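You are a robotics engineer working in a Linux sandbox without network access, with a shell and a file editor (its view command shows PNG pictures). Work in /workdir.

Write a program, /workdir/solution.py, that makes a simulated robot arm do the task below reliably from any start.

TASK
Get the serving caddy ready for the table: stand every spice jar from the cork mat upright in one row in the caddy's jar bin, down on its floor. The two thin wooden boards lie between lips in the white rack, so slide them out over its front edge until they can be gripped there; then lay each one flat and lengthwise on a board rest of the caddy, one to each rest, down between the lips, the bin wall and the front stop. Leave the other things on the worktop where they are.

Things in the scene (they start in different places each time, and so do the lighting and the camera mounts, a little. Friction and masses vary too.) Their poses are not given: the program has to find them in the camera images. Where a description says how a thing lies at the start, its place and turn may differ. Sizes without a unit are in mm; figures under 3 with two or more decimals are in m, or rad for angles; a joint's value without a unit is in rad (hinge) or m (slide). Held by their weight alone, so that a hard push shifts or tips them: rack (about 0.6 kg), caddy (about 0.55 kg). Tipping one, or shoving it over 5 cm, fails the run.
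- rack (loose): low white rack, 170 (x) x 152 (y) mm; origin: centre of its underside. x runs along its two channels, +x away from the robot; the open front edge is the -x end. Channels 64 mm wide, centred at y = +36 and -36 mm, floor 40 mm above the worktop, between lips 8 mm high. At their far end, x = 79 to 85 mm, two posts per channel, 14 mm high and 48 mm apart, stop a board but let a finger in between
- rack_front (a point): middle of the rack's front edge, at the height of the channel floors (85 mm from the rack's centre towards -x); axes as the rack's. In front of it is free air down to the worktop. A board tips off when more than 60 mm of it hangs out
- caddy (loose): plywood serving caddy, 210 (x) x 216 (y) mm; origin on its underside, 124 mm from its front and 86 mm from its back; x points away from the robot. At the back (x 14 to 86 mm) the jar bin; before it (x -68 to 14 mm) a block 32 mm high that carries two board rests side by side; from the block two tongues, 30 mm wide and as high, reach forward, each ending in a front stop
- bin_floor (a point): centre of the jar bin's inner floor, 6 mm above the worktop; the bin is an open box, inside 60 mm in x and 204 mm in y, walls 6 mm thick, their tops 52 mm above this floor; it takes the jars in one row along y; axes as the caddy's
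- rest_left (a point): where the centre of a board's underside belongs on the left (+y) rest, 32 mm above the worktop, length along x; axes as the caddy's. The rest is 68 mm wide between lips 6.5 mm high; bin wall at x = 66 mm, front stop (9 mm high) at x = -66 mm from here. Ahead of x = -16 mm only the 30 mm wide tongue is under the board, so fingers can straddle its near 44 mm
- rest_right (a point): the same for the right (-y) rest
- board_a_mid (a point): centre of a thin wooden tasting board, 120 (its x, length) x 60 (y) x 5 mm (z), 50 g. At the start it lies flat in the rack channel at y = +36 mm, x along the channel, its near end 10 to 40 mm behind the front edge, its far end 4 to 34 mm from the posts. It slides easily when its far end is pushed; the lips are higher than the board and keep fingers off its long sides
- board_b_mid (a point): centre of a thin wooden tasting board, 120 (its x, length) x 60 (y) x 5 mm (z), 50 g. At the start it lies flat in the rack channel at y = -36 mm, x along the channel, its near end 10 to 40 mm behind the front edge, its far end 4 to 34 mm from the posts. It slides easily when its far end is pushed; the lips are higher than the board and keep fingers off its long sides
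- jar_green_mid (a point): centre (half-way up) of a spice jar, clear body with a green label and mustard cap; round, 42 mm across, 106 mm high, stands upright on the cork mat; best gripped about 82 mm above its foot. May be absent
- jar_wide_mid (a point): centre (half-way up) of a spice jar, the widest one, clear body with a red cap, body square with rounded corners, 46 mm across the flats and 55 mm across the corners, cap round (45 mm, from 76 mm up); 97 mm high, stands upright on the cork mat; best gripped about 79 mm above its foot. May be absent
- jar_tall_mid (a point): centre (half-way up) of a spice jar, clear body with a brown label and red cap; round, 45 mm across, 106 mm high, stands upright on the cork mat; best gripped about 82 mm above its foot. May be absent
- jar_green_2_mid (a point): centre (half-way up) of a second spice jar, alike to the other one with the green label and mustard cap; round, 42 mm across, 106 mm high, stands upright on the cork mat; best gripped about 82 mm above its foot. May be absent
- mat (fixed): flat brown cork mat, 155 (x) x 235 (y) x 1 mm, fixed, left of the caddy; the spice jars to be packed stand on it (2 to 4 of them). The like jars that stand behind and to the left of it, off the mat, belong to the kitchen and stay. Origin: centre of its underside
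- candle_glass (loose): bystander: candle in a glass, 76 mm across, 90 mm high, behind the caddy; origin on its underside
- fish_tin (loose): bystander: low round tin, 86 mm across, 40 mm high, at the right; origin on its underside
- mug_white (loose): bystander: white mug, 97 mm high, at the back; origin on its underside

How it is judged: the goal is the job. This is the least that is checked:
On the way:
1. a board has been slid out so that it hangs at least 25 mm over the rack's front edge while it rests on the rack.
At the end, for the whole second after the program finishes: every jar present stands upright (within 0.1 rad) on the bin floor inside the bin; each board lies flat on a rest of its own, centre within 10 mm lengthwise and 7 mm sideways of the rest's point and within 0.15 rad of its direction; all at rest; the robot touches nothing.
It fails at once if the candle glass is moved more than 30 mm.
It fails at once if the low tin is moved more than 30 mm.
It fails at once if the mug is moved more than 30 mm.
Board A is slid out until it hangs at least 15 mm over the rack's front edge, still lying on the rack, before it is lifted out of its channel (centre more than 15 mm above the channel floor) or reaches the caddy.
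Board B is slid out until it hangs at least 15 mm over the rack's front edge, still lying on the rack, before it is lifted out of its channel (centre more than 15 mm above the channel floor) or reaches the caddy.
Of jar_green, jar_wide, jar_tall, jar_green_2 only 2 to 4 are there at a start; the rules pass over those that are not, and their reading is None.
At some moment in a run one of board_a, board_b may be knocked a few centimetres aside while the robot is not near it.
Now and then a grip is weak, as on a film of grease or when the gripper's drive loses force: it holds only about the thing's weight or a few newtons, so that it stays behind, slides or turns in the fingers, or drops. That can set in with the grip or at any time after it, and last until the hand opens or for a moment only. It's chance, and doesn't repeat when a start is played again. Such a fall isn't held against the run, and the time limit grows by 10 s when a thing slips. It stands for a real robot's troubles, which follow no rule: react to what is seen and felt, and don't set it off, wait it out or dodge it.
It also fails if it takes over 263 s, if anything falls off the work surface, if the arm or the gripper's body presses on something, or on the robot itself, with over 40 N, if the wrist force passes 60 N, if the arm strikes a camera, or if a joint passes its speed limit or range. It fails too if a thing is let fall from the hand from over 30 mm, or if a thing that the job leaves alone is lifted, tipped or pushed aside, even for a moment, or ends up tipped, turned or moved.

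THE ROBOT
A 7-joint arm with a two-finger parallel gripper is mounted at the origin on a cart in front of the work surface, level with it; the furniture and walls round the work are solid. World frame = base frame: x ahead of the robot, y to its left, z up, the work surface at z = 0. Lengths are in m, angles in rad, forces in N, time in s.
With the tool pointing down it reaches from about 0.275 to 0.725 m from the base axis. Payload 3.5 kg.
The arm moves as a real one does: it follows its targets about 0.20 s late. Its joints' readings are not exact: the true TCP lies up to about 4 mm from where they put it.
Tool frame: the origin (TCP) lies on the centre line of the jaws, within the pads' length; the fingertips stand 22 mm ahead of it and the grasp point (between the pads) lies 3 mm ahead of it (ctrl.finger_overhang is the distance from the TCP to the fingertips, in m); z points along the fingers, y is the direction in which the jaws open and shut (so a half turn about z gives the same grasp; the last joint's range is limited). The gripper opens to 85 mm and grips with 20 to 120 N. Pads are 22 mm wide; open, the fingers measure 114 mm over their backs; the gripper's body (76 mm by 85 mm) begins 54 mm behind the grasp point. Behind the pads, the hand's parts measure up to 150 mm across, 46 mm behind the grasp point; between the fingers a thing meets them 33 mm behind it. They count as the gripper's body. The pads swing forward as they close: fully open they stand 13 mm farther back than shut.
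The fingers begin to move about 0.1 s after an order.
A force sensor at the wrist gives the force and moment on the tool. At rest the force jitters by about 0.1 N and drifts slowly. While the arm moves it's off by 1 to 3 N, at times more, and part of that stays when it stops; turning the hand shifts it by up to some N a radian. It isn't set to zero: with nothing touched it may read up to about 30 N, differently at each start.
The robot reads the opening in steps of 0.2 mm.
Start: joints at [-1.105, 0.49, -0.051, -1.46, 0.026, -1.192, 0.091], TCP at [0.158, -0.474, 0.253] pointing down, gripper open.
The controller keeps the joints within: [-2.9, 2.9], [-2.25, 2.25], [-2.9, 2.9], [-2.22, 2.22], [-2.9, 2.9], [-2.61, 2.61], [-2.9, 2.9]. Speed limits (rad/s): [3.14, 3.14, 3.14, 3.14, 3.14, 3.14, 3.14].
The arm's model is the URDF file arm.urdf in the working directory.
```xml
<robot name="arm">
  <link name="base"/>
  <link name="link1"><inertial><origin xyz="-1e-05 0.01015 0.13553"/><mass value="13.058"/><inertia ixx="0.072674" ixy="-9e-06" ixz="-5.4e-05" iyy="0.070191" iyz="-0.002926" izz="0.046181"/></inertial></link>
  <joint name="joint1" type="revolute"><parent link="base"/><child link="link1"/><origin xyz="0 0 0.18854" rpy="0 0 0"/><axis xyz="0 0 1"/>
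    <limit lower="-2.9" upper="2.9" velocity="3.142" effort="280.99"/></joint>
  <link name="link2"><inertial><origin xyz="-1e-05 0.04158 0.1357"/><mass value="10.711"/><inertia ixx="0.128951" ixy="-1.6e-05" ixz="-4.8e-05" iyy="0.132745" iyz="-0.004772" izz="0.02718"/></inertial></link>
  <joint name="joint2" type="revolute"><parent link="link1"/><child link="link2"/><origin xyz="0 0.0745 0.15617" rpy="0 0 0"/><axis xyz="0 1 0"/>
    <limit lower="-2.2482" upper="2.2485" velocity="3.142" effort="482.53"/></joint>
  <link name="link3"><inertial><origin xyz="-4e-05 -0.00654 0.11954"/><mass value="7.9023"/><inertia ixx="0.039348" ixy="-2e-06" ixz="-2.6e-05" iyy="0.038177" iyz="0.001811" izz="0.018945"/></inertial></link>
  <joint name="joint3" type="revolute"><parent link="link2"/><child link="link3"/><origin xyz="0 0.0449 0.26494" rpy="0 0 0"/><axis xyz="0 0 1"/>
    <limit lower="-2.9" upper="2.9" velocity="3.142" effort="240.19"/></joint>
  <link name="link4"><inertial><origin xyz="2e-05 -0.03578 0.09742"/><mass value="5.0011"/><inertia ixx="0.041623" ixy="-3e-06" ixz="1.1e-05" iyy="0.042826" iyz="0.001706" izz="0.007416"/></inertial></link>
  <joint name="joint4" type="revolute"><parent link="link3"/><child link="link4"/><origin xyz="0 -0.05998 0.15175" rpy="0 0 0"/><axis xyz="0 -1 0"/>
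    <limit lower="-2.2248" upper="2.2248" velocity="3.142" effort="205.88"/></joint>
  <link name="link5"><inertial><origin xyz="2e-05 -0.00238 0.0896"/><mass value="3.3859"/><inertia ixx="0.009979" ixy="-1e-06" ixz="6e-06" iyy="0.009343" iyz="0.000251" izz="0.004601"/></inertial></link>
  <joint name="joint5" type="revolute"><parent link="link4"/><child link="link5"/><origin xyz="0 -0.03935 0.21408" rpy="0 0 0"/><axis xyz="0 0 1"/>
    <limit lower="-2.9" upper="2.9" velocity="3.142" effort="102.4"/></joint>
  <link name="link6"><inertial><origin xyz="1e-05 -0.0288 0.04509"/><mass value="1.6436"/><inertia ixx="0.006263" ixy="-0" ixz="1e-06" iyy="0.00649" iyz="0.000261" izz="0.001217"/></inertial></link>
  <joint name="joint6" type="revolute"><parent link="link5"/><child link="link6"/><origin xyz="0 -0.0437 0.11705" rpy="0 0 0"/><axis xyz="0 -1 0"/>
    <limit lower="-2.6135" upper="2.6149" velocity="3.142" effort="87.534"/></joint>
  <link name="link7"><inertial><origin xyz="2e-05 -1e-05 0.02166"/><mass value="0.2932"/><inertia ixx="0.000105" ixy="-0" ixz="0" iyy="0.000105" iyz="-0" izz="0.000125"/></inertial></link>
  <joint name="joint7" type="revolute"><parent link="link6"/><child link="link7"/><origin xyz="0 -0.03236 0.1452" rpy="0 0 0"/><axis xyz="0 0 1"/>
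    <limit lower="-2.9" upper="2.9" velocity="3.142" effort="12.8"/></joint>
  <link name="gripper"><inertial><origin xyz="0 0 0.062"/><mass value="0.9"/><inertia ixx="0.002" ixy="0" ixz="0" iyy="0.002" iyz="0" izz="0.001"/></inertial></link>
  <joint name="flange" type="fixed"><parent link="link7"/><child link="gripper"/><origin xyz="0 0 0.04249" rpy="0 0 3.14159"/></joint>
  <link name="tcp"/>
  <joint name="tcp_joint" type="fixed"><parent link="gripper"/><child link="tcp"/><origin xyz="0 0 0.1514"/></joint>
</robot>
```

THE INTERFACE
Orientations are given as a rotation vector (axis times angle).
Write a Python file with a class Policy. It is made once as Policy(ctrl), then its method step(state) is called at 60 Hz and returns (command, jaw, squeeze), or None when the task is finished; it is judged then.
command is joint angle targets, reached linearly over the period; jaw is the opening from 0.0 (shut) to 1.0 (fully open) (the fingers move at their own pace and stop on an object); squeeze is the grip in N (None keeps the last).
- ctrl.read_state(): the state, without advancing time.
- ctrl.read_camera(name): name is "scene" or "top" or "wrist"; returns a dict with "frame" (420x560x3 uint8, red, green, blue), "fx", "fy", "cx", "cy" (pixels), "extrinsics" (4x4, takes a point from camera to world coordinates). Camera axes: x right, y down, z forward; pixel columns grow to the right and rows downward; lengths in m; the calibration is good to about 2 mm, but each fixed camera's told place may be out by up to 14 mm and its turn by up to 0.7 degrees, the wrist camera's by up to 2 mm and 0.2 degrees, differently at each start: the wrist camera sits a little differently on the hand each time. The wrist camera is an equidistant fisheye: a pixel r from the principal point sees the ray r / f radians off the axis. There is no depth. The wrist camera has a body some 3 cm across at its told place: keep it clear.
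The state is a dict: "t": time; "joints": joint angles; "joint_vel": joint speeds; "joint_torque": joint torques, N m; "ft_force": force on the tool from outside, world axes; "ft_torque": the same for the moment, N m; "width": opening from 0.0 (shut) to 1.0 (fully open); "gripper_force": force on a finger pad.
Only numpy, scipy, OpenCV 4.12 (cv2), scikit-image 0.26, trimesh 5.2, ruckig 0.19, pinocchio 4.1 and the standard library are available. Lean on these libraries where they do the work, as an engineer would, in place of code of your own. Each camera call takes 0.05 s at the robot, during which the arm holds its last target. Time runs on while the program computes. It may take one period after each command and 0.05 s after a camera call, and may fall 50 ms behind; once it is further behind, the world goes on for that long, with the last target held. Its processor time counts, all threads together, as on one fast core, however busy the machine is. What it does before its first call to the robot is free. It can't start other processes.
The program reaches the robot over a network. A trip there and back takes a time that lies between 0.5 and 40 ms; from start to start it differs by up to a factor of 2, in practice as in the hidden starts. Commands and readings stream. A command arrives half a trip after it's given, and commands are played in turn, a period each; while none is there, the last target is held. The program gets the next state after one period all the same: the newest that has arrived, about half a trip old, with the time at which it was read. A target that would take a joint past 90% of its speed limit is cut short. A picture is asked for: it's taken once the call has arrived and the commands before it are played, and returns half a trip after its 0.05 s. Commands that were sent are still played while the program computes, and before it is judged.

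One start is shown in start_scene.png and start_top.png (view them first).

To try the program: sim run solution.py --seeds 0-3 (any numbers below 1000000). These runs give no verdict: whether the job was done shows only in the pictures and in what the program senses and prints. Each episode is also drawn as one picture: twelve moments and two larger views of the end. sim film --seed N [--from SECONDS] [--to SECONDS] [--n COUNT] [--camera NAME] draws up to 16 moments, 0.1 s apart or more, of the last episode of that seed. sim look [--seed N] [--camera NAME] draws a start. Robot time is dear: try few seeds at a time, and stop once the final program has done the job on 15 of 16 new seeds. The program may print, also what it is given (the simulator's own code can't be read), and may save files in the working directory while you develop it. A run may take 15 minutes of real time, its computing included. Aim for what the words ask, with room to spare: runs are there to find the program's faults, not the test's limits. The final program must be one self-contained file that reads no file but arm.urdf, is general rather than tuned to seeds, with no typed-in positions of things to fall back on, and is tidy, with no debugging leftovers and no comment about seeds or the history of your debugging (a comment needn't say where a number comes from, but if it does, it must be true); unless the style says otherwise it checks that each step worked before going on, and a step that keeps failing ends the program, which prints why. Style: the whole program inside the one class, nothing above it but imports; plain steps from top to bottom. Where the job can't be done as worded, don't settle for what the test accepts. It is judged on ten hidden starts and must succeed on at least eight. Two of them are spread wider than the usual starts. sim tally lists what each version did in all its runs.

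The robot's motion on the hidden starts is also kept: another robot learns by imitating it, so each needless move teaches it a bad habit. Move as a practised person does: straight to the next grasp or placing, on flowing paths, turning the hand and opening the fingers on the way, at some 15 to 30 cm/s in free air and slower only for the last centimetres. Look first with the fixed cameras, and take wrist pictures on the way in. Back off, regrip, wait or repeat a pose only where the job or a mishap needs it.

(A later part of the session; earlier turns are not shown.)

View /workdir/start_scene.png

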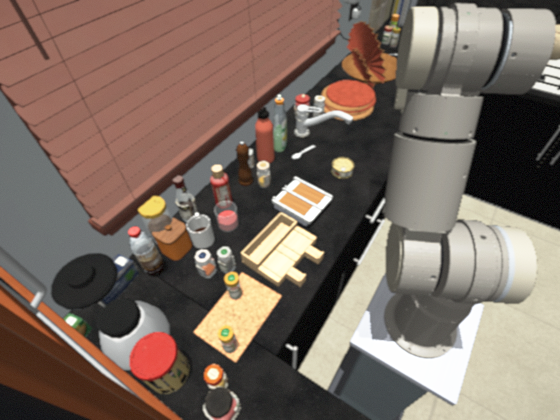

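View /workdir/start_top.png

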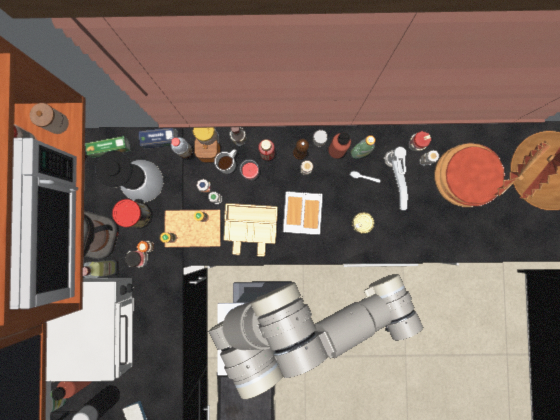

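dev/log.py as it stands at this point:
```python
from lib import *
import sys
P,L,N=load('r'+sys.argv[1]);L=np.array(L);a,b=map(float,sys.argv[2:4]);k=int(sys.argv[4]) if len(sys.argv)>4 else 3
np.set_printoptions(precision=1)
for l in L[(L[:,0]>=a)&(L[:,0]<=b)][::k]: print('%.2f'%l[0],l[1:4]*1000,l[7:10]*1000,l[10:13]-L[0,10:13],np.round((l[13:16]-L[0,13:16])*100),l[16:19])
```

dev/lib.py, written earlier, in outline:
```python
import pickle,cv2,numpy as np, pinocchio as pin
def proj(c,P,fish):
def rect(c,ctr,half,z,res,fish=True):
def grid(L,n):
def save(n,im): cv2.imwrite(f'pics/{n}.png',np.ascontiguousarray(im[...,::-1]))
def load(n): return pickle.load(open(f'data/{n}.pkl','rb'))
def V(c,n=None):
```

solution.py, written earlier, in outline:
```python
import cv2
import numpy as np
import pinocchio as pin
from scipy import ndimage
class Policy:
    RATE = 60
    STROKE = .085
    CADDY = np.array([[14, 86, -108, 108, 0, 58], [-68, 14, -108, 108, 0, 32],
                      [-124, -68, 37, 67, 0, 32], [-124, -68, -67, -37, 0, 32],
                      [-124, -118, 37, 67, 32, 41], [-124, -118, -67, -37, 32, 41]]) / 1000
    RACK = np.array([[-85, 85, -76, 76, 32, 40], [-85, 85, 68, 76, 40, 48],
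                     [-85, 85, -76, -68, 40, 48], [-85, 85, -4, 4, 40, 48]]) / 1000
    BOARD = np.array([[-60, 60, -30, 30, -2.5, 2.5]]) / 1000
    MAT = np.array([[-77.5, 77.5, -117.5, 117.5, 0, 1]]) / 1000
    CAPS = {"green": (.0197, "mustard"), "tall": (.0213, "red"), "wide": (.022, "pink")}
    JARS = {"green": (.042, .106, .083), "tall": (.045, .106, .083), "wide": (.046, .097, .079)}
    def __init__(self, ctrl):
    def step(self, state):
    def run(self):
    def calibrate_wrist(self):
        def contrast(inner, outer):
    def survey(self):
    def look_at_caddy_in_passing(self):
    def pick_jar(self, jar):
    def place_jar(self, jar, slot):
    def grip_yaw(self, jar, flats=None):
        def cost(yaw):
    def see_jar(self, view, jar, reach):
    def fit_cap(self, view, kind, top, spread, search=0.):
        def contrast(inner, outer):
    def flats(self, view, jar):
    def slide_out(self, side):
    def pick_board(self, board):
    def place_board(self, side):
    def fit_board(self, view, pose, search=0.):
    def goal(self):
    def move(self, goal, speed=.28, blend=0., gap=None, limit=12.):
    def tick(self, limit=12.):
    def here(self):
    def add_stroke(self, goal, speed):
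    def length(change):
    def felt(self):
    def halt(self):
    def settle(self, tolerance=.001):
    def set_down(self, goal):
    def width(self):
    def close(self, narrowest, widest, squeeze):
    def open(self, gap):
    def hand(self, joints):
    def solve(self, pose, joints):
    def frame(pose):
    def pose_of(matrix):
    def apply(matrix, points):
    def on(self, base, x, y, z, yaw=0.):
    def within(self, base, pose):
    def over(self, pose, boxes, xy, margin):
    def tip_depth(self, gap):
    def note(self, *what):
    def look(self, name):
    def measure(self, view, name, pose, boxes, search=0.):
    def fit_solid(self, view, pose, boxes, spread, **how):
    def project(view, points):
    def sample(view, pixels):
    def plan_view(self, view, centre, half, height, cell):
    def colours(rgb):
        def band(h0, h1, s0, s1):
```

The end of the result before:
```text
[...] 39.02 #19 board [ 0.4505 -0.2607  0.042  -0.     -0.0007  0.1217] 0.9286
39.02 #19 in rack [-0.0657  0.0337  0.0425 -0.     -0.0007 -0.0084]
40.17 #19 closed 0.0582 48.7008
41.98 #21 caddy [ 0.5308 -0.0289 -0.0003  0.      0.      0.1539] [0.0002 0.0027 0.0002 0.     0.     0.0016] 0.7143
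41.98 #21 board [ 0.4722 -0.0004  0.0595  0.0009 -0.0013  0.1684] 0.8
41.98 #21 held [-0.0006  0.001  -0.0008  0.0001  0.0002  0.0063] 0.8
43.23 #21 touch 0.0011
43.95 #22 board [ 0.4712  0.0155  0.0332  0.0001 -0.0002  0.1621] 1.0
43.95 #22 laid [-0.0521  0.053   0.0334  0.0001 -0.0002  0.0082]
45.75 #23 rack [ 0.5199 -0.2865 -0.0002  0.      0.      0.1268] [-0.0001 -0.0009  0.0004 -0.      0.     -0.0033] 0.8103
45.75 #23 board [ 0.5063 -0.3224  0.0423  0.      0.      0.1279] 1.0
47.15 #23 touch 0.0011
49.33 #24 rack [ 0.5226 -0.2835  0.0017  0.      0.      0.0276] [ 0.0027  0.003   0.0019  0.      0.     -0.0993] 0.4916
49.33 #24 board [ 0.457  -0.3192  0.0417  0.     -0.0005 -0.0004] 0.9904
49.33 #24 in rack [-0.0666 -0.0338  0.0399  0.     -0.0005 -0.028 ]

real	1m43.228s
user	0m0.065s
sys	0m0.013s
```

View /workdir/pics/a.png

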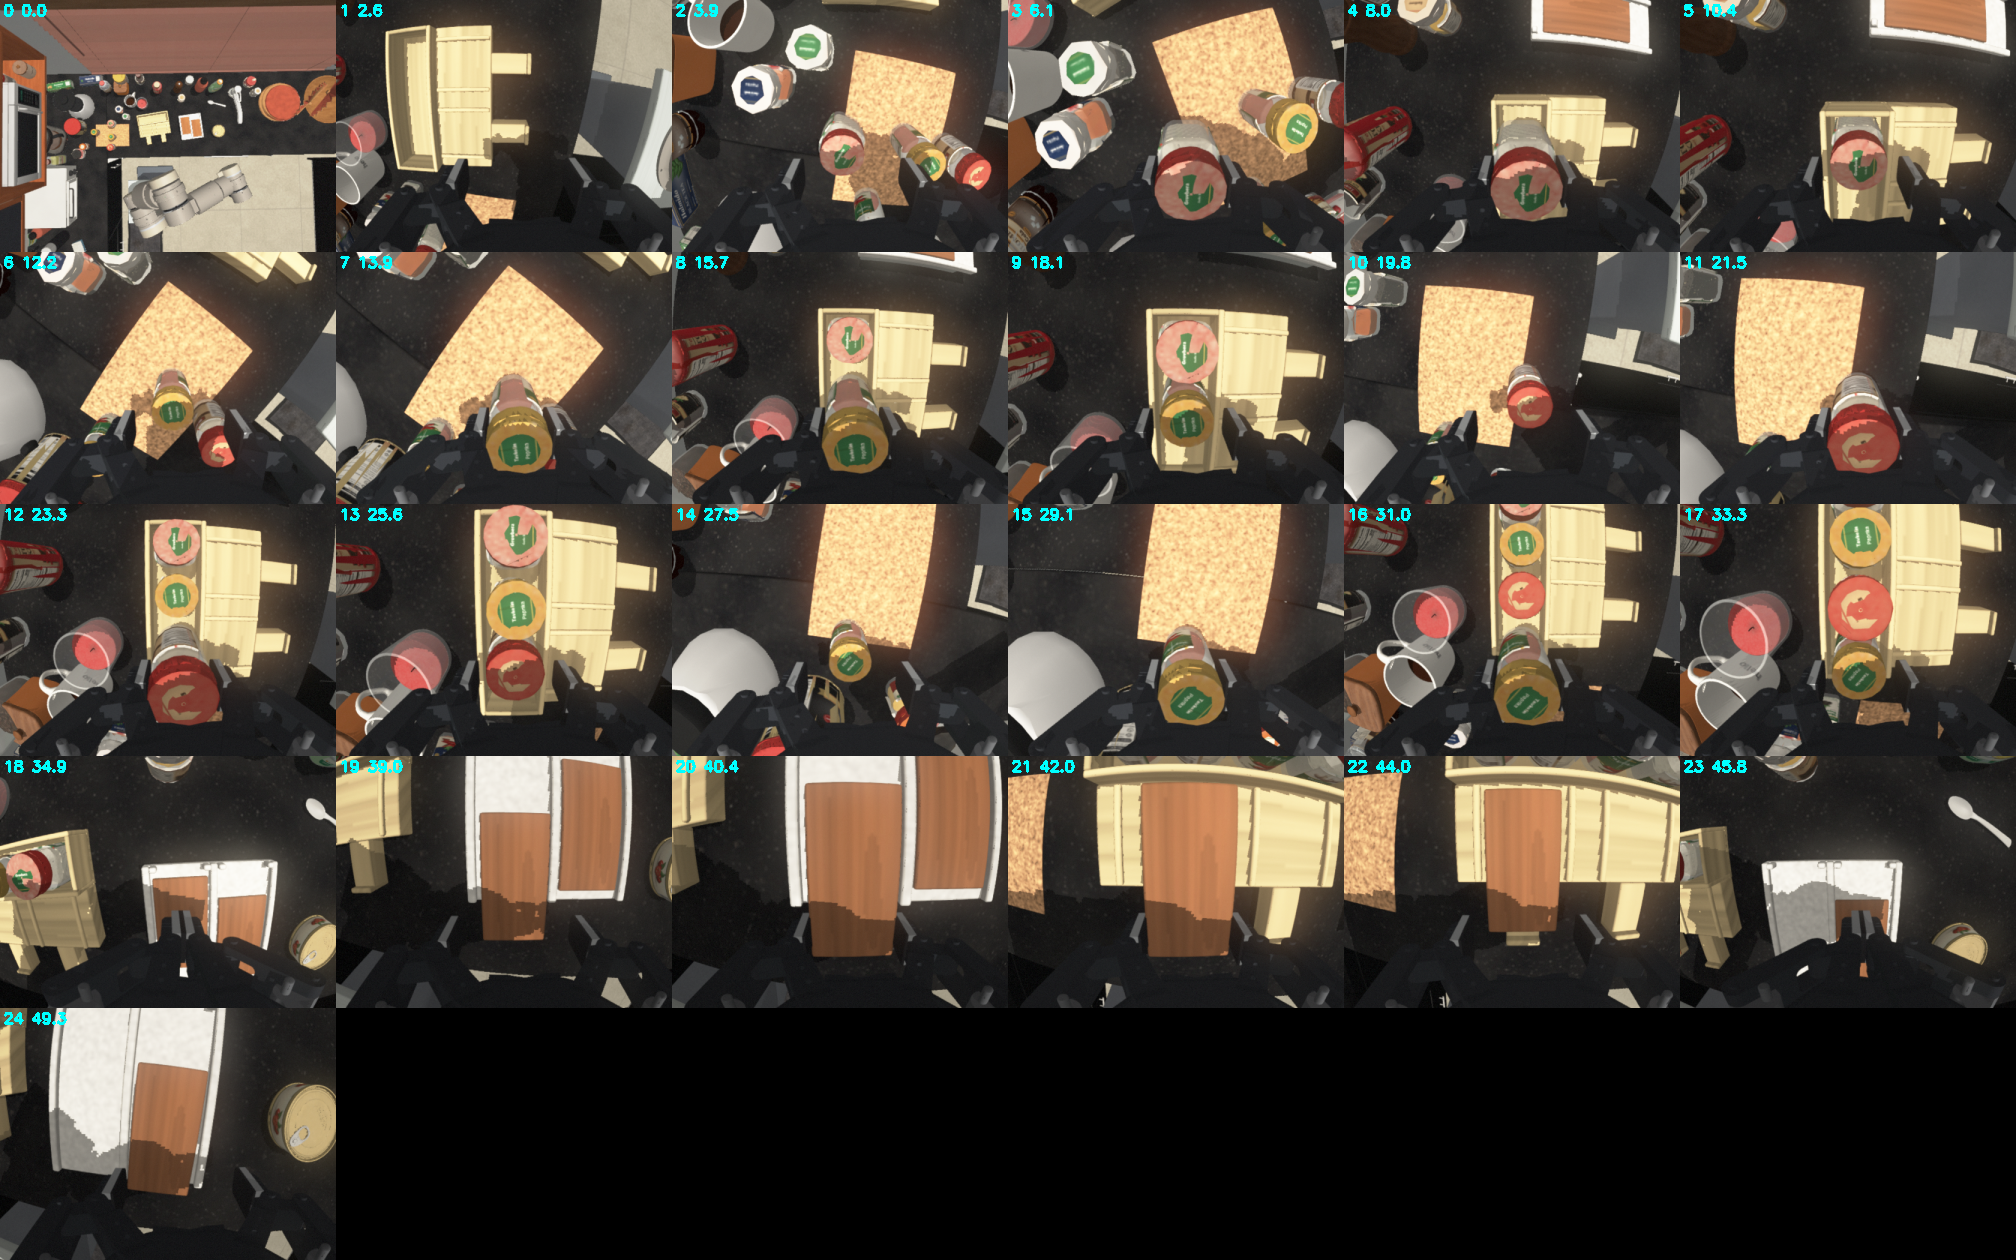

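```bash
cd /workdir; python dev/log.py 1 36.1 38.6 4; echo; python dev/log.py 1 46.7 50.2 4; echo; python dev/log.py 1 39.9 43.6 5
```

```text
36.10 [ 602.9 -239.5   64.4] [ 603.1 -239.7   66.6] [-0.1  0.5  0.1] [ -8.  10. -24.] [0. 0. 0.]
36.17 [ 602.9 -239.5   63.9] [ 603.  -239.6   65.9] [-0.2  0.6 -0.3] [ -8.  12. -24.] [0. 0. 0.]
36.23 [ 602.9 -239.5   63.4] [ 603.  -239.6   65.2] [0.1 0.5 0.1] [ -7.  12. -24.] [0. 0. 0.]
36.30 [ 602.9 -239.5   62.8] [ 603.  -239.6   64.6] [-0.1  0.6  0.1] [ -8.  11. -23.] [0. 0. 0.]
36.37 [ 602.9 -239.5   62.3] [ 602.9 -239.5   64. ] [0.  0.1 0.4] [ -8.  11. -24.] [0. 0. 0.]
36.43 [ 602.9 -239.5   61.8] [ 602.9 -239.5   63.5] [0.2 0.1 0.1] [ -9.  10. -24.] [0. 0. 0.]
36.50 [ 602.9 -239.5   61.2] [ 602.9 -239.5   62.9] [0.2 0.5 0.1] [ -8.  11. -24.] [0. 0. 0.]
36.57 [ 602.9 -239.5   63.5] [ 603.  -239.6   62.9] [-1.   1.6  4.2] [ 16.  38. -25.] [-0.   2.1  0. ]
36.63 [ 602.9 -239.5   64.2] [ 603.  -239.6   62.9] [-1.7  1.6  4. ] [ 17.  47. -25.] [-0.   1.9  0. ]
36.70 [ 602.9 -239.5   64.3] [ 603.  -239.6   62.9] [-1.7  1.5  4.2] [ 14.  51. -25.] [-0.  2.  0.]
36.77 [ 602.5 -239.6   64.3] [ 603.1 -239.6   62.9] [-0.9  1.   2.4] [  5.  40. -25.] [-0.   1.3  0. ]
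36.83 [ 600.2 -239.9   64.3] [ 603.1 -239.6   62.9] [ 0.1  0.2 -0. ] [ -8.   8. -25.] [0. 0. 0.]
36.90 [ 595.4 -240.5   64.3] [ 603.  -239.6   63. ] [ 0.2  0.2 -0.1] [ -9.   9. -25.] [0. 0. 0.]
36.97 [ 589.1 -241.3   64.3] [ 601.9 -239.4   63.1] [-0.1  0.8  0.7] [ -8.   9. -24.] [0. 0. 0.]
37.03 [ 582.6 -242.2   64.3] [ 599.3 -239.1   63.3] [0.1 0.2 0.4] [ -7.   7. -24.] [0. 0. 0.]
37.10 [ 576.1 -243.    64.3] [ 594.8 -239.2   63.4] [ 0.5  1.1 -0.4] [ -6.   8. -24.] [0. 0. 0.]
37.17 [ 569.6 -243.9   64.3] [ 589.  -240.4   63.8] [0.7 1.5 0.1] [ -8.   9. -25.] [0. 0. 0.]
37.23 [ 563.1 -244.7   64.3] [ 583.2 -241.5   64.2] [-0.1 -0.3  0. ] [ -8.   9. -25.] [0. 0. 0.]
37.30 [ 556.6 -245.6   64.3] [ 577.2 -242.4   64.4] [ 1.   0.9 -0.6] [ -8.   7. -24.] [0. 0. 0.]
37.37 [ 550.1 -246.4   64.3] [ 571.  -243.2   64.5] [0.6 2.5 0.4] [ -8.  10. -24.] [0. 0. 0.]
37.43 [ 543.6 -247.3   64.3] [ 564.6 -244.1   64.6] [0.8 1.3 1.5] [ -9.   9. -24.] [0. 0. 0.]
37.50 [ 537.  -248.1   64.3] [ 558.2 -245.    64.7] [1.1 1.5 0.2] [ -8.   9. -24.] [0. 0. 0.]
37.57 [ 530.5 -249.    64.3] [ 551.7 -245.9   64.8] [0.8 1.1 0.4] [ -8.   9. -24.] [0. 0. 0.]
37.63 [ 524.5 -249.8   64.3] [ 545.3 -246.8   64.9] [0.8 1.7 0.5] [ -7.   9. -24.] [0. 0. 0.]
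37.70 [ 520.2 -250.3   64.3] [ 538.9 -247.7   64.9] [-0.1  1.   0.5] [ -8.   8. -24.] [0. 0. 0.]
37.77 [ 518.6 -250.5   64.3] [ 532.6 -248.6   65.1] [ 0.3  0.6 -0.6] [ -8.  10. -23.] [0. 0. 0.]
37.83 [ 518.3 -250.6   64.3] [ 527.3 -249.4   65.2] [-0.   0.   0.8] [ -7.  12. -24.] [0. 0. 0.]
37.90 [ 518.3 -250.6   64.3] [ 523.6 -250.    65.2] [-0.   0.6  0.5] [ -7.  12. -25.] [0.  0.1 0. ]
37.97 [ 518.3 -250.6   64.3] [ 521.4 -250.4   65.1] [0.2 1.2 0.9] [  6.   7. -25.] [0.  0.4 0. ]
38.03 [ 518.4 -250.6   64.5] [ 520.3 -250.6   65. ] [0.6 2.  2.1] [ 25.  -0. -26.] [-0.  1.  0.]
38.10 [ 519.2 -250.5   68.2] [ 519.6 -250.7   64.9] [0.9 2.5 3.1] [ 31.  -6. -26.] [-0.   1.5  0. ]
38.17 [ 521.5 -250.2   78.2] [ 519.3 -250.6   65. ] [0.9 1.1 1.8] [  1.   2. -24.] [-0.   0.9  0. ]
38.23 [ 523.9 -249.8   89.4] [ 518.6 -250.4   66.1] [ 1.6  0.2 -1.4] [-11.   6. -24.] [ 0.  0. 78.]
38.30 [ 524.2 -249.8   94.6] [ 517.5 -249.5   70.6] [-0.8  0.2 -1. ] [ -5.  17. -24.] [ 0.  0. 78.]
38.37 [ 520.4 -250.3   95.4] [ 520.1 -250.    78.9] [ 0.6 -0.1  1.6] [ -6.  11. -24.] [ 8.3  0.  78. ]
38.43 [ 511.4 -251.5   95.6] [ 523.1 -251.3   87.2] [0.6 2.1 2.2] [-10.   4. -25.] [18.2  0.  78. ]
38.50 [ 497.4 -253.3   95.9] [ 523.1 -251.2   91.9] [1.4 0.9 0.6] [ -6.   7. -25.] [28.2  0.  78. ]
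38.57 [ 480.2 -255.6   96.2] [ 518.3 -250.9   94.1] [2.5 1.4 0.1] [ -5.   1. -23.] [38.1  0.  78. ]

46.70 [ 583.  -314.8   64.8] [ 583.3 -315.    67. ] [ 0.2  0.2 -0.1] [ -8.  10. -24.] [0. 0. 0.]
46.77 [ 583.  -314.8   64.3] [ 583.4 -314.9   66.5] [0.2 0.  0.2] [ -9.  11. -24.] [0. 0. 0.]
46.83 [ 583.  -314.8   63.7] [ 583.3 -314.9   65.9] [ 0.4  0.5 -0.1] [ -8.  12. -24.] [0. 0. 0.]
46.90 [ 583.  -314.8   63.2] [ 583.3 -314.9   65.2] [ 0.2  0.6 -0.1] [ -7.  11. -24.] [0. 0. 0.]
46.97 [ 583.  -314.8   62.7] [ 583.2 -314.9   64.6] [-0.3  0.5  0.5] [ -8.  10. -25.] [0. 0. 0.]
47.03 [ 583.  -314.8   62.1] [ 583.  -314.8   63.9] [-0.2  0.7  0.4] [ -9.  10. -25.] [0. 0. 0.]
47.10 [ 583.  -314.8   61.6] [ 582.9 -314.8   63.3] [ 0.2  0.8 -0. ] [ -9.  11. -25.] [0. 0. 0.]
47.17 [ 583.  -314.7   63.4] [ 583.  -314.8   62.9] [-1.2  1.9  2.9] [ 21.  42. -24.] [0.  1.2 0. ]
47.23 [ 583.  -314.8   63.7] [ 583.  -314.8   62.9] [-1.1  1.9  6.2] [ 24.  39. -23.] [-0.   2.9  0. ]
47.30 [ 583.  -314.8   63.8] [ 583.  -314.8   62.9] [-0.8  1.6  5.2] [ 18.  29. -24.] [-0.   2.6  0. ]
47.37 [ 582.9 -314.8   63.8] [ 583.  -314.8   62.9] [-0.4  1.4  4.7] [ 12.  24. -24.] [-0.   2.3  0. ]
47.43 [ 581.7 -314.9   63.8] [ 583.  -314.8   62.9] [-0.2  1.2  4.3] [  9.  19. -25.] [-0.   2.1  0. ]
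47.50 [ 578.1 -315.4   63.8] [ 583.  -314.8   62.9] [0.2 1.2 4.1] [  7.  14. -26.] [-0.   1.9  0. ]
47.57 [ 572.3 -316.1   63.8] [ 582.8 -314.7   62.9] [ 3.9 -0.7  4.5] [-28. -53. -24.] [0.  2.1 0. ]
47.63 [ 565.8 -317.    63.8] [ 581.3 -314.4   62.9] [ 3.2 -0.5  5.4] [-21. -50. -25.] [0.  2.7 0. ]
47.70 [ 559.3 -317.8   63.8] [ 577.9 -314.2   62.9] [3.  0.7 4.7] [-11. -50. -25.] [0.  2.5 0. ]
47.77 [ 552.7 -318.6   63.8] [ 572.8 -314.8   62.9] [2.8 1.8 4.8] [-10. -41. -26.] [-0.  2.  0.]
47.83 [ 546.2 -319.5   63.8] [ 566.9 -315.6   62.9] [2.3 0.3 3.8] [-12. -33. -24.] [0.  1.5 0. ]
47.90 [ 539.7 -320.3   63.8] [ 560.6 -316.5   62.9] [2.3 0.4 2.4] [-12. -26. -24.] [0.  1.1 0. ]
47.97 [ 533.6 -321.1   63.8] [ 554.2 -317.3   62.9] [2.4 0.4 1.6] [-10. -20. -23.] [0.  0.8 0. ]
48.03 [ 529.3 -321.6   63.8] [ 547.8 -318.1   62.9] [2.2 0.2 2.5] [ -9. -22. -23.] [0.  0.7 0. ]
48.10 [ 527.6 -321.8   63.8] [ 541.4 -318.9   62.9] [ 1.3 -1.1  0.2] [-10.   5. -24.] [0.  0.1 0. ]
48.17 [ 527.4 -321.9   63.8] [ 535.7 -319.7   62.9] [ 0.7 -0.1  0.2] [-10.  11. -24.] [0. 0. 0.]
48.23 [ 527.4 -321.9   63.8] [ 532.  -320.4   63.2] [ 0.4  0.4 -0. ] [ -9.  12. -25.] [0. 0. 0.]
48.30 [ 527.4 -321.9   63.8] [ 530.1 -321.    63.5] [ 0.1  0.4 -0.2] [ -8.  12. -24.] [0. 0. 0.]
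48.37 [ 527.6 -321.8   64.5] [ 529.  -321.5   63.7] [0.3 0.8 0. ] [ -8.  11. -24.] [0. 0. 0.]
48.43 [ 528.7 -321.7   69.7] [ 528.3 -321.8   63.8] [ 0.   0.5 -0. ] [ -9.  10. -24.] [0. 0. 0.]
48.50 [ 531.2 -321.4   80.9] [ 527.8 -321.9   64.2] [-0.   0.7 -0.3] [ -8.  12. -24.] [0. 0. 0.]
48.57 [ 533.4 -321.1   90.9] [ 527.1 -321.3   66.3] [ 0.  -0.6 -0.8] [ -9.  14. -24.] [ 0.  0. 78.]
48.63 [ 532.8 -321.2   94.6] [ 527.3 -320.5   71.9] [-1.8  0.7 -1.2] [ -4.  16. -24.] [ 1.3  0.  78. ]
48.70 [ 527.8 -321.8   95. ] [ 530.2 -321.7   80.8] [ 0.5 -0.5 -0. ] [ -9.   8. -24.] [10.7  0.  78. ]
48.77 [ 517.4 -323.1   95.2] [ 532.3 -323.    88.4] [2.6 0.5 1.2] [-13.   4. -24.] [20.8  0.  78. ]
48.83 [ 502.3 -325.1   95.5] [ 531.5 -322.6   92.3] [1.7 0.3 0.6] [-10.  -4. -25.] [30.7  0.  78. ]
48.90 [ 484.8 -327.3   95.9] [ 525.5 -322.    93.9] [1.7 0.5 1. ] [ -4.   3. -25.] [40.5  0.  78. ]
48.97 [ 466.8 -329.6   96.3] [ 515.1 -322.9   94.3] [ 0.1  1.  -0.5] [ -7.   7. -24.] [50.4  0.  78. ]
49.03 [ 449.3 -331.8   96.7] [ 502.  -324.6   95.1] [ 1.7 -0.1  0.6] [ -7.   6. -25.] [60.2  0.  78. ]
49.10 [ 434.3 -333.7   97. ] [ 486.7 -326.9   96.1] [ 1.1 -1.2  0.8] [ -7.   8. -24.] [69.6  0.  78. ]
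49.17 [ 423.9 -335.1   97.2] [ 470.2 -329.7   97.2] [ 0.3 -0.7  0.1] [-10.  13. -24.] [77.5  0.  78. ]
49.23 [ 418.8 -335.7   97.3] [ 454.4 -332.1   98. ] [ 1.3 -0.8 -0.9] [-10.  17. -24.] [78.  0. 78.]
49.30 [ 417.4 -335.9   97.3] [ 441.1 -334.    98.7] [ 0.5 -0.7  0.7] [-10.  19. -25.] [78.  0. 78.]
49.42 [ 417.3 -335.9   97.3] [ 426.8 -335.6   99.3] [-0.3  0.5 -0.2] [ -7.  18. -25.] [78.  0. 78.]
49.48 [ 417.3 -335.7   96.6] [ 423.2 -336.1   99.2] [-0.   0.4 -0.3] [ -8.  14. -24.] [78.  0. 78.]
49.55 [ 417.3 -334.6   93.6] [ 421.  -336.3   98.7] [-0.1  0.6  0.4] [ -9.  13. -23.] [78.  0. 78.]
49.62 [ 417.2 -332.5   87.3] [ 419.6 -336.3   97.7] [-0.7  0.3  0.3] [ -9.  12. -24.] [78.  0. 78.]
49.68 [ 417.2 -329.5   78.8] [ 418.9 -336.    96.2] [-0.1 -0.5 -0.2] [ -8.  13. -24.] [78.  0. 78.]
49.75 [ 417.1 -326.3   69.5] [ 418.9 -335.6   93.3] [ 0.4 -1.4  1.7] [-12.   9. -25.] [78.  0. 78.]
49.82 [ 417.1 -323.3   60.7] [ 418.2 -333.7   86.9] [0.1 0.5 1.6] [-11.  12. -24.] [78.  0. 78.]
49.88 [ 417.  -320.9   53.7] [ 417.7 -330.3   78.6] [-0.1  1.8  0.8] [ -7.  10. -23.] [78.  0. 78.]
49.95 [ 417.  -319.6   49.9] [ 417.4 -327.    70.1] [-0.3  0.8  1. ] [ -6.  11. -23.] [78.  0. 78.]
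50.02 [ 417.  -319.2   48.7] [ 417.2 -324.2   62.5] [0.4 0.9 0.1] [ -8.  10. -24.] [78.  0. 78.]

39.90 [ 410.8 -265.5   48.9] [ 410.5 -265.3   50.9] [-0.3  0.1 -0.2] [ -8.  10. -25.] [78.  0. 78.]
39.98 [ 410.8 -265.5   48.9] [ 410.9 -265.6   50.3] [-0.1  0.2 -0.1] [ -9.  11. -24.] [78.  0.  0.]
40.07 [ 410.8 -265.5   48.9] [ 411.1 -265.7   50. ] [ 0.1  0.3 -0.1] [ -9.  11. -24.] [72.3  0.   0. ]
40.15 [ 410.8 -265.5   48.9] [ 411.  -265.6   49.6] [-0.   0.7  0.1] [ -7.  11. -23.] [60.7  0.   0. ]
40.23 [ 410.8 -265.5   49.7] [ 411.1 -265.7   49.8] [-1.3  2.5  7.8] [ 23.  24. -18.] [57.8 62.6  0. ]
40.32 [ 410.8 -265.5   57.4] [ 411.  -265.7   49.7] [-1.3  2.4  8.1] [ 30.  20. -19.] [57.8 62.6  0. ]
40.40 [ 410.8 -265.5   70.9] [ 411.  -265.6   50.1] [ 1.6 -0.6  1.5] [-21. -10. -26.] [57.8 63.5  0. ]
40.53 [ 410.9 -265.3   76.6] [ 408.5 -264.3   59.6] [-0.5  0.9 -1.1] [ -6.  16. -23.] [57.8 64.   0. ]
40.62 [ 412.7 -262.6   76.9] [ 410.2 -265.3   67.7] [ 0.4 -0.2 -1.5] [ -8.  11. -23.] [57.8 64.   0. ]
40.70 [ 418.7 -254.    76.8] [ 411.2 -265.8   73.1] [-0.1 -0.3 -0.4] [-12.  12. -23.] [57.8 64.   0. ]
40.78 [ 429.1 -238.9   76.5] [ 412.2 -263.6   75.1] [-0.5  0.7  0.3] [-16.  20. -24.] [57.8 64.   0. ]
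40.87 [ 440.4 -222.4   76.3] [ 417.  -255.9   75.6] [-1.1 -0.2  0.2] [-16.  18. -25.] [57.8 64.   0. ]
40.95 [ 448.  -208.6   76. ] [ 426.2 -243.5   76.5] [-0.1 -0.6  0.9] [-10.  14. -25.] [57.8 64.   0. ]
41.03 [ 450.3 -195.    75.5] [ 436.5 -229.5   77.2] [2.  1.8 0.2] [ -7.   9. -24.] [57.8 64.   0. ]
41.12 [ 448.9 -177.1   74.6] [ 444.  -215.5   77. ] [1.5 1.1 0.3] [ -6.  12. -25.] [57.8 64.   0. ]
41.20 [ 446.5 -155.1   73.6] [ 448.9 -201.2   76.2] [ 1.6 -1.  -0.9] [-15.   5. -25.] [57.8 64.   0. ]
41.28 [ 444.  -132.2   72.5] [ 449.9 -183.4   74.6] [2.1 0.7 0.3] [-14.   9. -25.] [57.8 64.   0. ]
41.37 [ 441.4 -109.2   71.4] [ 449.1 -163.1   73.7] [0.6 0.1 1.6] [-10.  11. -24.] [57.8 64.   0. ]
41.45 [438.9 -86.3  70.3] [ 447.6 -141.5   73. ] [-0.5 -0.8  2.9] [-10.  12. -25.] [57.8 64.   0. ]
41.53 [436.4 -63.4  69.3] [ 445.6 -119.    72.1] [-0.4 -1.1  2.2] [ -9.  11. -24.] [57.8 64.   0. ]
41.62 [433.9 -40.5  68.2] [443.4 -96.3  71.2] [-0.6  1.  -2.4] [ -9.  13. -24.] [57.8 64.   0. ]
41.70 [431.5 -19.1  67.2] [441.  -73.4  70.2] [-0.8  2.1  0.1] [ -8.  12. -25.] [57.8 64.   0. ]
41.78 [429.8  -3.5  66.4] [438.5 -50.6  69.1] [-0.8  1.8 -1. ] [ -7.  13. -25.] [57.8 64.   0. ]
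41.87 [429.    3.8  66.1] [436.1 -29.4  68.2] [ 0.1 -0.5  0.6] [ -2.  14. -25.] [57.8 64.   0. ]
41.95 [428.8   5.3  66. ] [434.  -12.8  67.5] [-0.5  0.9  0.7] [  0.  14. -24.] [57.8 64.   0. ]
42.08 [429.1   5.6  65.1] [431.7   0.9  66.8] [-0.7  0.4 -0.2] [ -3.  13. -25.] [57.8 64.   0. ]
42.17 [431.3   7.8  57.2] [430.6   3.3  66.3] [-0.3  0.4 -0.1] [ -8.  15. -24.] [57.8 64.   0. ]
42.25 [431.9   8.4  54.6] [431.6   4.5  65.4] [0.5 0.1 1.3] [-10.  12. -24.] [57.8 64.   0. ]
42.33 [431.9   8.4  47.9] [431.5   6.   61. ] [ 1.   0.8 -0.2] [ -6.  16. -24.] [57.8 64.   0. ]
42.42 [431.9   8.4  45.2] [431.8   6.5  56.3] [-0.3  0.6 -0.2] [-10.  12. -24.] [57.8 64.   0. ]
42.50 [431.9   8.4  45.2] [432.1   7.   51.2] [ 1.  -0.7 -0.5] [-10.  11. -24.] [57.8 64.   0. ]
42.58 [431.9   8.4  45.2] [431.6   7.4  47.7] [-0.2  1.4 -0.5] [ -8.  13. -25.] [57.8 64.   0. ]
42.67 [431.9   8.4  45. ] [431.6   7.8  46.4] [-0.2  0.9 -0.2] [ -8.  14. -25.] [57.8 64.   0. ]
42.75 [431.9   8.4  44.4] [432.   8.  46.] [ 0.1  0.6 -0.3] [ -8.  14. -25.] [57.8 64.   0. ]
42.83 [431.9   8.4  43.8] [432.2   8.2  45.6] [ 0.1  0.4 -0.6] [ -8.  13. -24.] [57.8 64.   0. ]
42.92 [431.9   8.4  43.1] [432.1   8.4  45. ] [-0.1  0.4 -0.6] [ -9.  13. -24.] [57.8 64.   0. ]
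43.00 [431.9   8.4  42.4] [432.    8.5  44.2] [ 0.2 -0.  -0.5] [ -8.  13. -24.] [57.8 64.   0. ]
43.08 [431.9   8.4  41.8] [432.    8.6  43.5] [ 0.   0.1 -0.5] [ -8.  12. -24.] [57.8 64.   0. ]
43.17 [431.9   8.4  41.1] [432.    8.7  42.8] [-0.3  0.7 -0.2] [ -8.  13. -25.] [57.8 64.   0. ]
43.25 [431.9   8.8  42.8] [432.    8.8  42.2] [-2.   1.9  8.1] [  4.  48. -25.] [57.8 64.8 74. ]
43.33 [431.9   8.8  42.8] [432.    8.8  42.2] [-2.6  2.4 11.6] [ 14.  59. -23.] [57.8 65.1 74. ]
43.42 [431.9   8.8  42.8] [431.7   8.9  41.8] [-0.3  0.3 -0.3] [ -9.  14. -24.] [68.3  0.  74. ]
43.50 [431.9   8.8  43. ] [432.    9.1  41.9] [0.5 0.7 0.5] [ -7.   8. -24.] [74.  0. 74.]
43.58 [431.9   8.8  46.6] [431.9   9.   41.9] [0.2 0.4 0.2] [ -9.  10. -24.] [74.  0. 74.]
```

```bash
cd /workdir; cat > dev/t4.py <<'E'
from lib import *
import sys;sys.path.insert(0,'.')
from solution import Policy
p=Policy.__new__(Policy);p.ctrl=type('c',(),{'finger_overhang':.022})
P=load('r1')[0];out=[]
for i,q0,B in ((19,[.52,-.2867,0,0,0,.13],p.RACK),(21,[.5306,-.0316,0,0,0,.1524],p.CADDY),(22,[.5306,-.0316,0,0,0,.1524],p.CADDY),(23,[.52,-.2867,0,0,0,.13],p.RACK)):
    v=V(P[i]);q,sh=p.fit_solid(v,q0,B,[.01,.01,.003,0,0,.03]);print(i,q,sh);im=draw(v,p.dbg)
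    print('  free',p.fit_solid(v,q0,B,[.01,.01,.003,.01,.01,.03]))
    if i==21:
        h=p.on(p.pose_of(v['hand']),.04,0,-.007);b,s=p.fit_board(v,h);im=draw(v,p.dbg,im);print(p.within(p.pose_of(v['hand']),b))
    out.append(im)
save('a',grid(out,2))
E
python dev/t4.py
```

View /workdir/pics/a.png

```text
19 [ 0.52   -0.2856 -0.0006  0.      0.      0.1301] 0.6368715083798883
  free (array([ 0.52  , -0.2856, -0.0006,  0.0004,  0.0025,  0.1294]), np.float64(0.6368715083798883))
21 [ 0.5308 -0.0289 -0.0003  0.      0.      0.154 ] 0.7142857142857143
  free (array([ 0.5307, -0.0289, -0.0004,  0.0002,  0.0019,  0.154 ]), np.float64(0.7162162162162162))
[ 0.0396  0.0011 -0.0078  0.0001  0.0002  0.0063]
22 [ 0.5309 -0.029  -0.0003 -0.      0.      0.1539] 0.7197452229299363
  free (array([ 0.5308, -0.0289, -0.0005, -0.0009,  0.0029,  0.154 ]), np.float64(0.7197452229299363))
23 [ 0.5199 -0.2865 -0.0001 -0.      0.      0.1269] 0.8103448275862069
  free (array([ 0.5199, -0.2866, -0.0001, -0.0002,  0.0005,  0.1271]), np.float64(0.8103448275862069))
```

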